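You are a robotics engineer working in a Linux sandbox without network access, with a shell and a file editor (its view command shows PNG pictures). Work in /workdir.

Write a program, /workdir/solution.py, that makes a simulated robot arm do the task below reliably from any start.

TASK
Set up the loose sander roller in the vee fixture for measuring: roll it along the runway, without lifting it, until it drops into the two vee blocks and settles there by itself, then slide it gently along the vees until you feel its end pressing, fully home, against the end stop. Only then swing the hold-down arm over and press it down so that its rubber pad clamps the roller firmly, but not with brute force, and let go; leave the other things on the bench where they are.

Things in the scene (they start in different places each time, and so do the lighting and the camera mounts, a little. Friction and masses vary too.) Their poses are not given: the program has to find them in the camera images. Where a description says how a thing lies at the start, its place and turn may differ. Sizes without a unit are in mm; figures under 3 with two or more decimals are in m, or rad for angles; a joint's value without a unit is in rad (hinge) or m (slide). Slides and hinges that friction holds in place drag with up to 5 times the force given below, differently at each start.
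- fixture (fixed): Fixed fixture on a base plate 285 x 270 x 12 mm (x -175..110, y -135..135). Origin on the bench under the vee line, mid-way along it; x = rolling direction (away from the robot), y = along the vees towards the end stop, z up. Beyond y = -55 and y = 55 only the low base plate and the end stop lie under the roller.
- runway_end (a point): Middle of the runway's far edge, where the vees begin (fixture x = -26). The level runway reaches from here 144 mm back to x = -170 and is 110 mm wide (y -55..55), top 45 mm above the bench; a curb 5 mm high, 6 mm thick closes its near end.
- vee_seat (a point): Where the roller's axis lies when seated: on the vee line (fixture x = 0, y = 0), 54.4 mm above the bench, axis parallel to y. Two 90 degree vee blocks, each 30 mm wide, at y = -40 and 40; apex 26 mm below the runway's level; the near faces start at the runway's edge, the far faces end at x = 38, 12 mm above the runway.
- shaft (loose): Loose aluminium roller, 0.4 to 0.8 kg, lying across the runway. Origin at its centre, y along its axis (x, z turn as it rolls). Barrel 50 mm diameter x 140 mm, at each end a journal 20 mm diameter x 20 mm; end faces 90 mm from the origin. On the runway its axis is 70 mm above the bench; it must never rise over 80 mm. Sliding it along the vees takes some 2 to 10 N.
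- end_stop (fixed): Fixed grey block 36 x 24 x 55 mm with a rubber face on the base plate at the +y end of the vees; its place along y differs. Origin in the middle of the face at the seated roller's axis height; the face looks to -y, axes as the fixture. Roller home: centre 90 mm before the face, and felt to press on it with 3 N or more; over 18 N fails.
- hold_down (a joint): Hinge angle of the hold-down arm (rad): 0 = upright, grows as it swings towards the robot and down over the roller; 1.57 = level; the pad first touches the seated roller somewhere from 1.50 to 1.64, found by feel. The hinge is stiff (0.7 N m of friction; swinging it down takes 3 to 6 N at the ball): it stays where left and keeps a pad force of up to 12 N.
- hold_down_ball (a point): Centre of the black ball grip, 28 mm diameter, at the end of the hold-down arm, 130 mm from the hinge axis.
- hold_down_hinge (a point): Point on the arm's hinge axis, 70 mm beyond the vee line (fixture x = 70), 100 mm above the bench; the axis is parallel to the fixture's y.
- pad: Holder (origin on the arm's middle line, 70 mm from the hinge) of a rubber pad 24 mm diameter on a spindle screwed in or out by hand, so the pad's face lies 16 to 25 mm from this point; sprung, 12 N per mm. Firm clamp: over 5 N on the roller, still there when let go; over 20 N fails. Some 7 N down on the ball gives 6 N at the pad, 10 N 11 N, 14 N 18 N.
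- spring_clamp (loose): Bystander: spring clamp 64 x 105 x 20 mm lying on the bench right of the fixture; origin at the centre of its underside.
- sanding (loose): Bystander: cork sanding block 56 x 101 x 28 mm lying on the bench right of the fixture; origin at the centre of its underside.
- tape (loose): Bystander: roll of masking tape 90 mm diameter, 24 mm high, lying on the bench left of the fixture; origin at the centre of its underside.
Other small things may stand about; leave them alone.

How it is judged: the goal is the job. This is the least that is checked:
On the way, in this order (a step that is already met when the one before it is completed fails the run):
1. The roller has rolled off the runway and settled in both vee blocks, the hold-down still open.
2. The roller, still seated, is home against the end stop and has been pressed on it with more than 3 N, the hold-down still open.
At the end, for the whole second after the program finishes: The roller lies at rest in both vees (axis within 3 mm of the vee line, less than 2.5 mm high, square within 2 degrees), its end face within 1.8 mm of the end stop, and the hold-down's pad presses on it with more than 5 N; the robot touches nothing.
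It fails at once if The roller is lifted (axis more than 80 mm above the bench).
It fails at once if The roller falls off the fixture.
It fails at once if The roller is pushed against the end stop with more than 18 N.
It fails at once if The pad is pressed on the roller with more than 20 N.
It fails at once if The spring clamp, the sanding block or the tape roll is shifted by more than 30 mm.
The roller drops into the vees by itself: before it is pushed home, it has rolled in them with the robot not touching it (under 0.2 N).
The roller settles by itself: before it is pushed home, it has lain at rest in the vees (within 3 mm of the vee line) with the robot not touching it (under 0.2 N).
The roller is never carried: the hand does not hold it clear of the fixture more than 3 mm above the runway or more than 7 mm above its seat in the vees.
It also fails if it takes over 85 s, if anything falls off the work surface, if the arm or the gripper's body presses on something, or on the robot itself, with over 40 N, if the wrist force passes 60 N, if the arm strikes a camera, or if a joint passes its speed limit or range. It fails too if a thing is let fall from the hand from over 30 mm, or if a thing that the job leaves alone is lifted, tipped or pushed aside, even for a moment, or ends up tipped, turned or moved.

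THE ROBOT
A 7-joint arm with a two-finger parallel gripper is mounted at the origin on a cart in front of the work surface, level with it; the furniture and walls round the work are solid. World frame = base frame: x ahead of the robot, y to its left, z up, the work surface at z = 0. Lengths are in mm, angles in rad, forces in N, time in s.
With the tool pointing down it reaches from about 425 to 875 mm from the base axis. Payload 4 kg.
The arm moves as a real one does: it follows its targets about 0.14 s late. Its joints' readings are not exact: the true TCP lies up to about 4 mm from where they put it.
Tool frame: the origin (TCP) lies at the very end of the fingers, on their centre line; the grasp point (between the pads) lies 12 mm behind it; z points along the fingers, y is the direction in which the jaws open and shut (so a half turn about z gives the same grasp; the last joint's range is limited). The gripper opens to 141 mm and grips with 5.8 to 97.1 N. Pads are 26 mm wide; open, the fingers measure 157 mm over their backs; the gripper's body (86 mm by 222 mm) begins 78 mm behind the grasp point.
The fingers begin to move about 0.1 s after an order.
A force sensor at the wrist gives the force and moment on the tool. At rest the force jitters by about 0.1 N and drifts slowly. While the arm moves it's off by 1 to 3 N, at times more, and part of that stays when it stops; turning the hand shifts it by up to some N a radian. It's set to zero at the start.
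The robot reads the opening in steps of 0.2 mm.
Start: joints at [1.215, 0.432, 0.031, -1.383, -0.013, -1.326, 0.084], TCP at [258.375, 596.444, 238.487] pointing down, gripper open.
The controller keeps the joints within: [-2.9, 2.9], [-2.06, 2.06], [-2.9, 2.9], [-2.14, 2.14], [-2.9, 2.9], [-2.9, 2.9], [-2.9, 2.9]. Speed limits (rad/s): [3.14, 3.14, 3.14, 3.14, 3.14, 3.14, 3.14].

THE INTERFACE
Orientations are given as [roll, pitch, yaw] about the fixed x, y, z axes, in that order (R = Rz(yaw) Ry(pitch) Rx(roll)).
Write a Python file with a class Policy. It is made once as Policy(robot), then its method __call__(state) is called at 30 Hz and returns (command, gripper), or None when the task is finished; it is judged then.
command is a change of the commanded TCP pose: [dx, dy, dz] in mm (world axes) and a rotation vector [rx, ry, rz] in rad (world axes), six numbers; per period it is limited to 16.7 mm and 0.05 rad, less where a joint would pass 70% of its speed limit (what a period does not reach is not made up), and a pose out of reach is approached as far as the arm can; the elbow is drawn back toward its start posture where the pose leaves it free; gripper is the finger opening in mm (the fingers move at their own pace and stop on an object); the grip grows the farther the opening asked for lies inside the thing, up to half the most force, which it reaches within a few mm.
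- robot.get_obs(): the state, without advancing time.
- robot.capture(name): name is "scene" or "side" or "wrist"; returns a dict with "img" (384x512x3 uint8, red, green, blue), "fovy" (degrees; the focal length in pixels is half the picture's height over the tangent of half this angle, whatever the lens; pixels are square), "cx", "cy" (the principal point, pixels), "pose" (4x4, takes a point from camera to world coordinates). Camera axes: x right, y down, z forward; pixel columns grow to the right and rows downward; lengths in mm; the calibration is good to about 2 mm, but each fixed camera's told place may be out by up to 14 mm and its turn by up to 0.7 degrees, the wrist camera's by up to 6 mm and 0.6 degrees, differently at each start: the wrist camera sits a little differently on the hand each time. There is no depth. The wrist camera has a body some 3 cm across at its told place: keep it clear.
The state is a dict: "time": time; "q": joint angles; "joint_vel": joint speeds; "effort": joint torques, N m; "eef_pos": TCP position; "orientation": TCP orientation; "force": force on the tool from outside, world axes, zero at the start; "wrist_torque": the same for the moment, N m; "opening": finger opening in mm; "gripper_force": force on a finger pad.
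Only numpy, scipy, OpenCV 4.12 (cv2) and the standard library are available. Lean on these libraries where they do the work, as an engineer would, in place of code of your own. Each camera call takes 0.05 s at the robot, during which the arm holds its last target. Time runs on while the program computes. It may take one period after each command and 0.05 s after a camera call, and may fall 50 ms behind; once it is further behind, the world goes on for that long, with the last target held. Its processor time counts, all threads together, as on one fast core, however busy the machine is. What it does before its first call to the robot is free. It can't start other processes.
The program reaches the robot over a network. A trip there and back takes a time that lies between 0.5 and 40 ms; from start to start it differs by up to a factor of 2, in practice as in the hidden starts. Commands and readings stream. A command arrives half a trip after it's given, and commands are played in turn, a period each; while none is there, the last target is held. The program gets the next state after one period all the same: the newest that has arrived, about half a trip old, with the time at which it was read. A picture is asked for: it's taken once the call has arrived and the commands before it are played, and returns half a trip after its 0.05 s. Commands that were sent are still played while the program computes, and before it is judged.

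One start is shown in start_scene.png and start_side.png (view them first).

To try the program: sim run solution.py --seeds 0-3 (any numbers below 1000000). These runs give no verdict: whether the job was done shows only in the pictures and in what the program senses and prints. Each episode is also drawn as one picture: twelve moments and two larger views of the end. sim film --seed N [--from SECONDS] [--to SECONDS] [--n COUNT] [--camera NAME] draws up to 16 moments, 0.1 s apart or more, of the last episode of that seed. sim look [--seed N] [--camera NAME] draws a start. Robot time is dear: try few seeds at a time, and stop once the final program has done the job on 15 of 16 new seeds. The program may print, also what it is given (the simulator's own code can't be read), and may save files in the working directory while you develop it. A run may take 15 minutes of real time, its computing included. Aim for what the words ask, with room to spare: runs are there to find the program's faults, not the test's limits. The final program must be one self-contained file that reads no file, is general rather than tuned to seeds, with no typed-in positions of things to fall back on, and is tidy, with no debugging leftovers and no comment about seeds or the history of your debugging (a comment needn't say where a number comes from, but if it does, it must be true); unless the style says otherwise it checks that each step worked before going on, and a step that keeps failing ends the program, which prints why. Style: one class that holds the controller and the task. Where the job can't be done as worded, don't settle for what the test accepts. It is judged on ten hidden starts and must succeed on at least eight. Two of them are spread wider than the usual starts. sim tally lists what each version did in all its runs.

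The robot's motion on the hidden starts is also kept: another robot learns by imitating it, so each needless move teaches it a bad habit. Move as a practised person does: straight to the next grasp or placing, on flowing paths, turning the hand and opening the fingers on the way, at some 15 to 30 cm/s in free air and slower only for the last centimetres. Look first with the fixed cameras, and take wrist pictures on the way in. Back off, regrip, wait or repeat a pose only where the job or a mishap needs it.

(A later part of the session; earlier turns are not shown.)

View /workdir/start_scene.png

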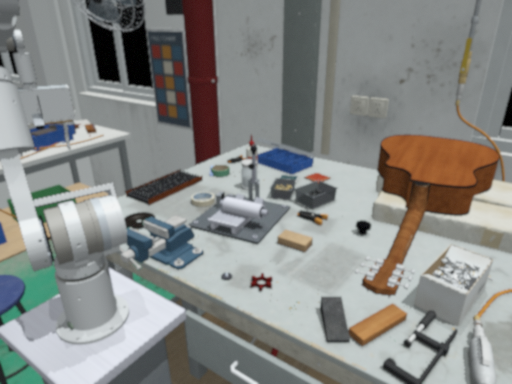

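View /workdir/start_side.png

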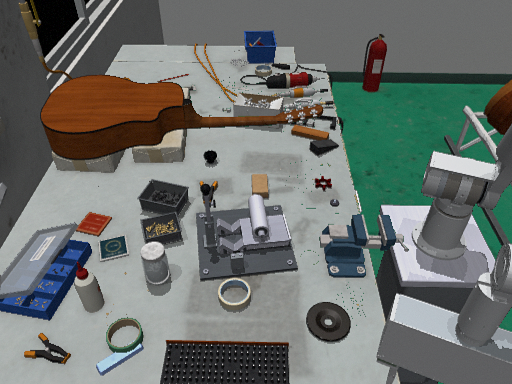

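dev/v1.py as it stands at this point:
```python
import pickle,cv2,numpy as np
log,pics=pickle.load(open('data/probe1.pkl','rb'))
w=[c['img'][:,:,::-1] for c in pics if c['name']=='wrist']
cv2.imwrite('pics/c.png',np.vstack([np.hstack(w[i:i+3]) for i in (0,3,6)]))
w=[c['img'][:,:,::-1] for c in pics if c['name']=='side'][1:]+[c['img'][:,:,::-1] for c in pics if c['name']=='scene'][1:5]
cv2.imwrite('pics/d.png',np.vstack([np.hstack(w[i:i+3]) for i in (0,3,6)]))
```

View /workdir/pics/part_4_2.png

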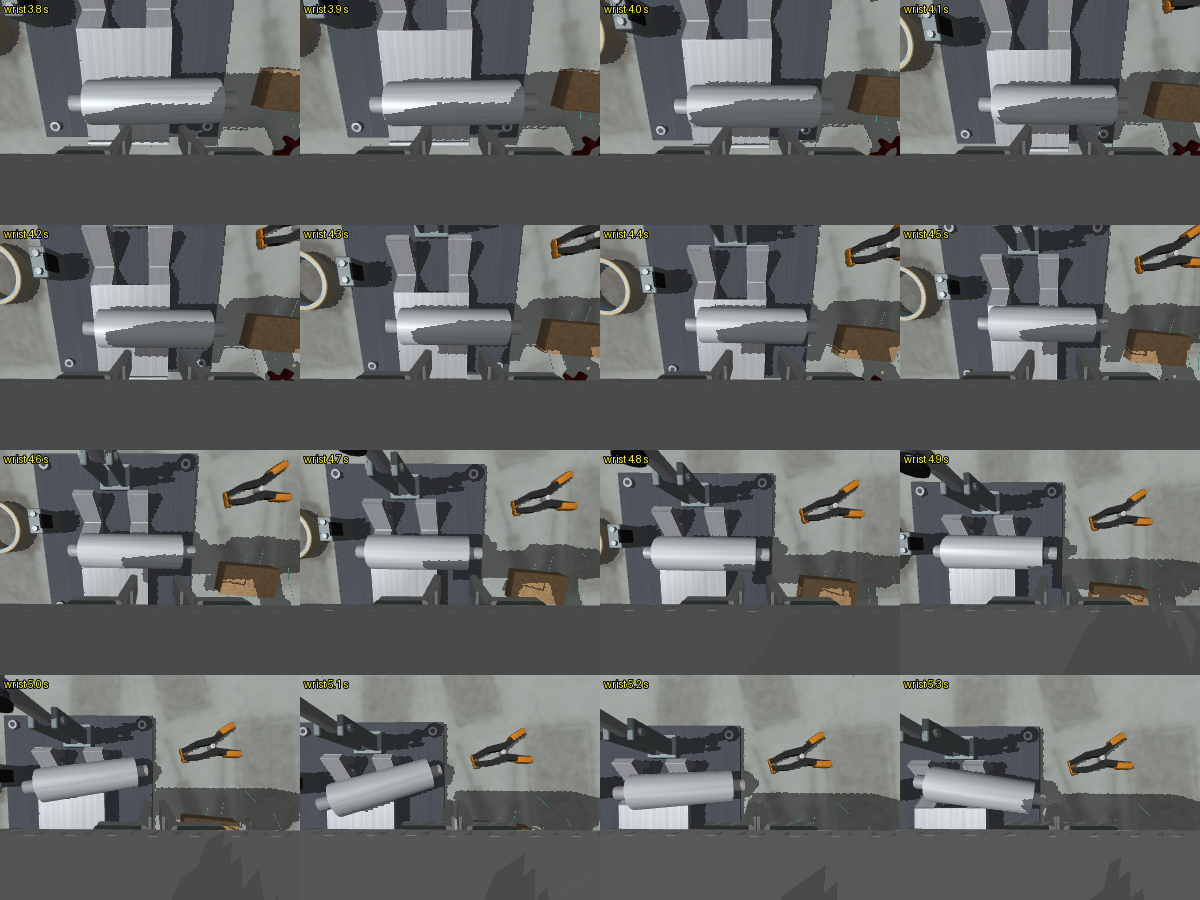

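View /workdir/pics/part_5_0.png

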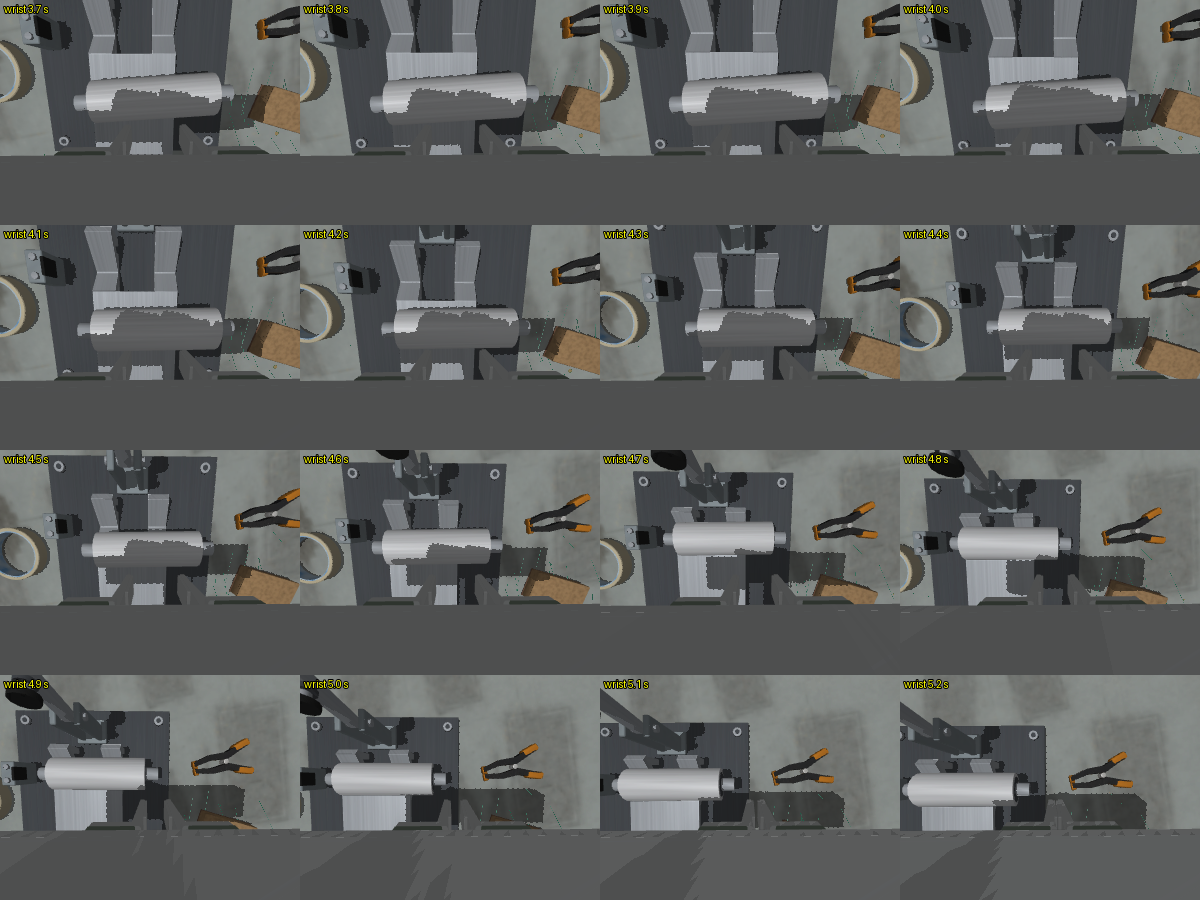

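```bash
cd /workdir; cat > dev/drop.py <<'E'
# own rigid-body model of the roller's drop (mm, s, unit mass)
import numpy as np, itertools, sys
from multiprocessing import Pool
R=25.;G=9810.;Ia=300.;It=1900.
def sim(c):
    y0,yaw,v0,mu,om=c.T;n=len(c)
    p=np.c_[np.full(n,-40.),y0,np.full(n,69.95)];a=np.c_[-np.sin(yaw),np.cos(yaw),0*yaw]
    v=v0[:,None]*np.c_[np.cos(yaw),np.sin(yaw),0*yaw];w=a*(v0/R)[:,None]
    prof=[((-170,45),(-26,45)),((-26,45),(0,19)),((0,19),(38,57))]
    E=[]
    for k,(A,B) in enumerate(prof):
        for y in ((-55,55) if k==0 else (-55,-25,25,55)): E.append(([A[0],y,A[1]],[B[0],y,B[1]]))
    E=np.array(E,float);A=E[:,0];D=E[:,1]-A
    FA=np.array([[q[0][0],0,q[0][1]] for q in prof],float);FD=np.array([[q[1][0],0,q[1][1]] for q in prof])-FA;FL=np.linalg.norm(FD,axis=1);FD/=FL[:,None];FN=np.c_[-FD[:,2],0*FL,FD[:,0]]
    dt=2e-4;mx=np.zeros(n);ymin=y0.copy();rest=np.zeros(n);t0=np.zeros(n);fell=np.zeros(n,bool)
    dot=lambda x,y:(x*y).sum(-1,keepdims=True)
    for i in range(int(1.5/dt)):
        aa=a[:,None];perp=lambda x:x-dot(x,aa)*aa
        r0=A-p[:,None];dp=perp(D+0*r0);t=np.clip(-dot(perp(r0),dp)/dot(dp,dp),0,1);r=r0+t*D;q=perp(r);d=np.sqrt(dot(q,q));N=-q/d;pen=(R-d)*(np.abs(dot(r,aa))<70)
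        u=perp(-FN+0*aa);u/=np.sqrt(dot(u,u));r2=70*aa+R*u;P=r2+p[:,None]-FA;s=dot(P,FD)[...,0];yy=P[...,1]
        pen2=-dot(P,FN)*((s>0)&(s<FL)&(yy<55)&(yy>np.array([-55,25,25])))[...,None]
        r3=70*aa+R*u[:,:1];e=np.array([-26,0,45.])-p[:,None]-70*aa;e[...,1]=0;e=perp(e);de=np.sqrt(dot(e,e));r3=70*aa+e;pen3=(R-de)*(np.abs(r3[...,1:2]+p[:,None,1:2])<55)*(e[...,:1]<0)*(-e[...,:1]<-e[...,2:])
        r=np.concatenate([r,r2,r3],1);N=np.concatenate([N,FN+0*r2,-e/de],1);pen=np.concatenate([pen,pen2,pen3],1);pen=pen*(pen<4)
        vc=v[:,None]+np.cross(w[:,None],r);vn=dot(vc,N);o=om[:,None,None]
        f=np.maximum(.4*(o*o*pen-2*o*vn),0)*(pen>0);vt=vc-vn*N;sp=np.sqrt(dot(vt,vt))+1e-9
        F=f*N-np.minimum(mu[:,None,None]*f,.04*sp/dt)*vt/sp
        v+=dt*(F.sum(1)-[0,0,G]);T=np.cross(r,F).sum(1);wa=dot(w,a);L=It*w+(Ia-It)*wa*a;T-=np.cross(w,L);Ta=dot(T,a)
        w+=dt*(Ta*a/Ia+(T-Ta*a)/It);p+=dt*v;a=a+dt*np.cross(w,a);a/=np.sqrt(dot(a,a))
        mx=np.maximum(mx,np.abs(a[:,0]));ymin=np.minimum(ymin,p[:,1]);t0[p[:,0]<-26]=i*dt;rest[(np.abs(v).max(1)>5)]=i*dt
        v[p[:,2]<30]=0
    return np.c_[p[:,1]-y0,mx,rest-t0,(np.abs(p[:,2]-54.4)<1)&(np.abs(a[:,2])<.02)&(np.abs(a[:,0])<.02)]
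if __name__=='__main__':
    Y=(-40,-34,-28,-22);W=(-.04,-.02,0,.02,.04,.07,.1,.14);V=(40,90);M=(.2,.45,.8);O=(250,)
    C=np.array(list(itertools.product(V,M,O,Y,W)))[:,[3,4,0,1,2]]
    with Pool(4) as P: out=np.vstack(P.map(sim,np.array_split(C,4)))
    out=out.reshape(len(V),len(M),len(Y),len(W),4);print('yaw',W)
    for i,v in enumerate(V):
        for j,m in enumerate(M):
            print('v',v,'mu',m)
            for k,y in enumerate(Y): print(y,' | '.join('%5.1f %.2f %.1f%s'%(o[0],o[1],o[2],' ' if o[3] else 'X') for o in out[i,j,k]))
E
time OMP_NUM_THREADS=1 python3 dev/drop.py
```

```text
yaw (-0.04, -0.02, 0, 0.02, 0.04, 0.07, 0.1, 0.14)
v 40 mu 0.2
-40  -3.1 0.09 0.4  |  -2.8 0.09 0.4  |  -0.8 0.03 0.4  |   0.8 0.02 0.3  |   1.2 0.04 0.3  |   1.4 0.07 0.3  |   1.2 0.10 0.3  |   0.7 0.14 0.3 
-34  -2.2 0.05 0.3  |  -1.9 0.05 0.4  |  -0.8 0.01 0.3  |   1.0 0.02 0.3  |   1.6 0.04 0.3  |   1.8 0.07 0.3  |   1.5 0.10 0.3  |   1.2 0.14 0.3 
-28  -2.1 0.04 0.3  |  -1.7 0.02 0.3  |  -0.8 0.01 0.3  |   1.2 0.02 0.3  |   1.7 0.04 0.3  |   1.8 0.07 0.2  |   1.8 0.10 0.2  |   2.2 0.14 0.2 
-22  -1.9 0.04 0.3  |  -1.7 0.02 0.3  |  -0.6 0.00 0.3  |   1.3 0.02 0.3  |   1.7 0.04 0.3  |   1.6 0.07 0.2  |   1.7 0.10 0.2  |   2.1 0.14 0.2 
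v 40 mu 0.45
-40  -2.0 0.04 0.5  |  -1.4 0.02 0.5  |  -0.6 0.01 0.4  |   1.3 0.02 0.3  |   2.8 0.04 0.3  |   4.4 0.07 0.3  |   4.9 0.10 0.3  |   5.8 0.14 0.3 
-34  -1.8 0.04 0.4  |  -1.2 0.02 0.4  |  -0.3 0.01 0.3  |   1.4 0.02 0.3  |   3.2 0.04 0.3  |   5.1 0.07 0.3  |   5.6 0.10 0.3  |   6.2 0.14 0.3 
-28  -2.0 0.04 0.3  |  -1.3 0.02 0.3  |  -0.2 0.01 0.3  |   1.4 0.02 0.3  |   3.5 0.04 0.3  |   5.2 0.07 0.3  |   5.3 0.10 0.3  |   5.7 0.14 0.3 
-22  -2.2 0.04 0.3  |  -1.4 0.03 0.3  |  -0.1 0.01 0.3  |   1.4 0.02 0.3  |   3.4 0.04 0.3  |   4.4 0.07 0.3  |   4.6 0.10 0.3  |   5.1 0.14 0.2 
v 40 mu 0.8
-40  -2.8 0.04 0.5  |  -1.9 0.02 0.5  |  -0.6 0.02 0.4  |   0.9 0.02 0.4  |   2.1 0.04 0.3  |   3.0 0.07 0.3  |   4.1 0.10 0.3  |   6.2 0.14 0.3 
-34  -1.9 0.04 0.4  |  -1.1 0.02 0.4  |  -0.4 0.01 0.3  |   1.0 0.02 0.3  |   2.5 0.04 0.3  |   4.0 0.07 0.3  |   4.7 0.10 0.3  |   6.2 0.14 0.3 
-28  -1.4 0.04 0.4  |  -0.7 0.03 0.4  |  -0.2 0.00 0.3  |   1.0 0.02 0.3  |   2.7 0.04 0.3  |   4.1 0.07 0.3  |   4.7 0.10 0.3  |   6.3 0.14 0.3 
-22  -1.4 0.05 0.4  |  -0.7 0.04 0.4  |  -0.1 0.00 0.3  |   1.0 0.02 0.3  |   2.6 0.04 0.3  |   3.9 0.07 0.3  |   4.6 0.10 0.3  |   6.2 0.14 0.3 
v 90 mu 0.2
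-40  -3.3 0.10 0.4  |  -3.0 0.10 0.4  |  -1.0 0.04 0.3  |   0.8 0.02 0.2  |   1.3 0.04 0.2  |   1.5 0.07 0.2  |   1.2 0.10 0.2  |   0.7 0.14 0.2 
-34  -2.3 0.05 0.3  |  -2.0 0.05 0.3  |  -0.8 0.01 0.2  |   1.0 0.02 0.2  |   1.6 0.04 0.2  |   1.9 0.07 0.2  |   1.4 0.10 0.2  |   1.2 0.14 0.2 
-28  -2.2 0.04 0.2  |  -1.8 0.02 0.2  |  -0.8 0.01 0.2  |   1.2 0.02 0.2  |   1.7 0.04 0.2  |   1.9 0.07 0.2  |   1.8 0.10 0.2  |   2.2 0.14 0.2 
-22  -1.9 0.04 0.2  |  -1.7 0.02 0.2  |  -0.6 0.00 0.2  |   1.3 0.02 0.2  |   1.8 0.04 0.2  |   1.7 0.07 0.2  |   1.7 0.10 0.2  |   2.1 0.14 0.2 
v 90 mu 0.45
-40  -2.0 0.04 0.4  |  -1.4 0.02 0.4  |  -0.6 0.01 0.3  |   1.2 0.02 0.2  |   2.8 0.04 0.2  |   4.3 0.07 0.3  |   4.8 0.10 0.2  |   5.9 0.14 0.2 
-34  -1.8 0.04 0.3  |  -1.2 0.02 0.3  |  -0.3 0.01 0.2  |   1.3 0.02 0.2  |   3.2 0.04 0.2  |   5.2 0.07 0.2  |   5.7 0.10 0.2  |   6.3 0.14 0.2 
-28  -2.0 0.04 0.3  |  -1.3 0.02 0.3  |  -0.2 0.01 0.2  |   1.4 0.02 0.2  |   3.5 0.04 0.2  |   5.3 0.07 0.2  |   5.3 0.10 0.2  |   5.6 0.14 0.2 
-22  -2.3 0.04 0.2  |  -1.4 0.03 0.2  |  -0.1 0.01 0.2  |   1.4 0.02 0.2  |   3.4 0.04 0.2  |   4.5 0.07 0.2  |   4.6 0.10 0.2  |   5.1 0.14 0.2 
v 90 mu 0.8
-40  -2.9 0.04 0.5  |  -1.9 0.02 0.4  |  -0.8 0.03 0.3  |   0.8 0.02 0.3  |   2.1 0.04 0.3  |   3.2 0.07 0.3  |   4.2 0.10 0.3  |   6.2 0.14 0.2 
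-34  -1.9 0.04 0.3  |  -1.1 0.02 0.3  |  -0.3 0.01 0.3  |   1.0 0.02 0.2  |   2.5 0.04 0.3  |   4.1 0.07 0.3  |   4.8 0.10 0.3  |   6.2 0.14 0.3 
-28  -1.4 0.04 0.3  |  -0.6 0.03 0.3  |  -0.3 0.00 0.2  |   0.9 0.02 0.2  |   2.6 0.04 0.3  |   4.2 0.07 0.3  |   4.8 0.10 0.3  |   6.3 0.14 0.3 
-22  -1.5 0.05 0.3  |  -0.7 0.05 0.3  |  -0.1 0.00 0.2  |   1.0 0.02 0.3  |   2.6 0.04 0.3  |   3.9 0.07 0.3  |   4.6 0.10 0.3  |   6.2 0.14 0.3 

real	0m12.557s
user	0m42.962s
sys	0m0.145s
```

```bash
cd /workdir; sim film --seed 2 --from 4.8 --to 5.1 --n 4 --camera wrist; python3 -c "
import cv2;print(cv2.imread('pics/part_6_2.png').shape)"
cat > dev/track.py <<'E'
import sys,pickle;sys.path.insert(0,'.')
import numpy as np, solution as S, cv2
from types import SimpleNamespace as NS
from scipy.spatial.transform import Rotation as Rot
np.set_printoptions(precision=3,suppress=True,linewidth=220)
seed,png,t0,dt=sys.argv[1],sys.argv[2],float(sys.argv[3]),float(sys.argv[4])
log,pics,notes,mount=pickle.load(open(f'data/run{seed}.pkl','rb'));fix=log[-1]['fix']
tool=lambda st:S.frame(st['eef_pos'],Rot.from_euler('xyz',st['orientation']).as_rotvec())
c=pics[1];HC=np.linalg.inv(tool(c['st']))@c['pose']@mount
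T=np.array([l['time'] for l in log]);P=np.array([l['eef_pos'] for l in log]);im=cv2.imread(png)
r=[n[1][2] for n in notes if n[1][0]=='refine'][0];out=[]
for k in range(16):
    t=t0+dt*k;st=dict(log[np.abs(T-t).argmin()],eef_pos=[np.interp(t,T,p) for p in P.T])
    f=cv2.resize(im[k//4*225:k//4*225+225,k%4*300:k%4*300+300],(512,384),interpolation=cv2.INTER_CUBIC)
    F=192/np.tan(np.radians(c['fovy'])/2)
    v=NS(img=cv2.log(np.float32(f)+20),K=np.array([[F,0,255.5],[0,F,191.5],[0,0,1]]),pose=np.linalg.inv(fix)@tool(st)@HC)
    r,s=S.search(lambda g:S.edge_score(v,S.roller_outlines(v,g)),r+[6,0,0],(14,8,.12),(1.5,2,.03));print('%.1f'%t,r,round(s,2))
    f=cv2.resize(f[:280],None,fx=1.5,fy=1.5,interpolation=cv2.INTER_CUBIC)
    for cu in [S.roller_outlines(v,r[None]),S.BOLTS,S.lines([[-26,25,45],[0,25,19],[38,25,57],[38,55,57]])]:
        for p in S.project(v,cu).reshape(-1,2): cv2.circle(f,tuple(np.int32((p+.5)*1.5)),1,(0,0,255),-1)
    out.append(f[:,:620])
cv2.imwrite('pics/c.png',np.vstack([np.hstack(out[i:i+3]) for i in (7,10,13)]))
E
python3 dev/track.py 0 pics/part_5_0.png 3.7 .1; python3 dev/track.py 2 pics/part_4_2.png 3.8 .1
```

View /workdir/pics/c.png

```text
picture: /workdir/pics/part_6_2.png
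(900, 1200, 3)
3.7 [-79.1   -25.8     0.064] 0.53
3.8 [-79.1   -26.12    0.068] 0.5
3.9 [-78.74  -26.44    0.068] 0.49
4.0 [-79.16  -26.76    0.068] 0.41
4.1 [-71.9   -22.76    0.008] 0.42
4.2 [-61.04  -26.76    0.013] 0.47
4.3 [-51.2   -22.44    0.031] 0.46
4.4 [-41.24  -25.24    0.024] 0.52
4.5 [-32.    -24.76    0.017] 0.56
4.6 [-21.98  -21.08    0.022] 0.54
4.7 [ -2.3   -23.96    0.025] 0.52
4.8 [ -1.4   -18.44    0.002] 0.66
4.9 [ -0.8   -18.6     0.007] 0.66
5.0 [ -1.4   -21.4     0.002] 0.62
5.1 [ -0.5   -20.2     0.002] 0.67
5.2 [ -0.74  -20.52    0.002] 0.69
3.8 [-105.88  -32.12    0.01] 0.46
3.9 [-106.12   -32.6      0.014] 0.47
4.0 [-103.48   -32.28    -0.011] 0.45
4.1 [-93.58  -32.6    -0.011] 0.45
4.2 [-82.84  -32.92   -0.016] 0.44
4.3 [-72.58  -28.92   -0.011] 0.47
4.4 [-62.08  -28.6    -0.016] 0.49
4.5 [-51.82  -27.8    -0.016] 0.53
4.6 [-43.42  -28.28   -0.016] 0.54
4.7 [-34.42  -27.96   -0.011] 0.57
4.8 [-25.42  -28.28   -0.011] 0.62
4.9 [-12.28  -28.28   -0.011] 0.61
5.0 [ -3.7   -32.6     0.133] 0.52
5.1 [ -9.34  -28.28    0.272] 0.5
5.2 [ -0.88  -33.48    0.119] 0.4
5.3 [  1.22  -37.48   -0.013] 0.45
```

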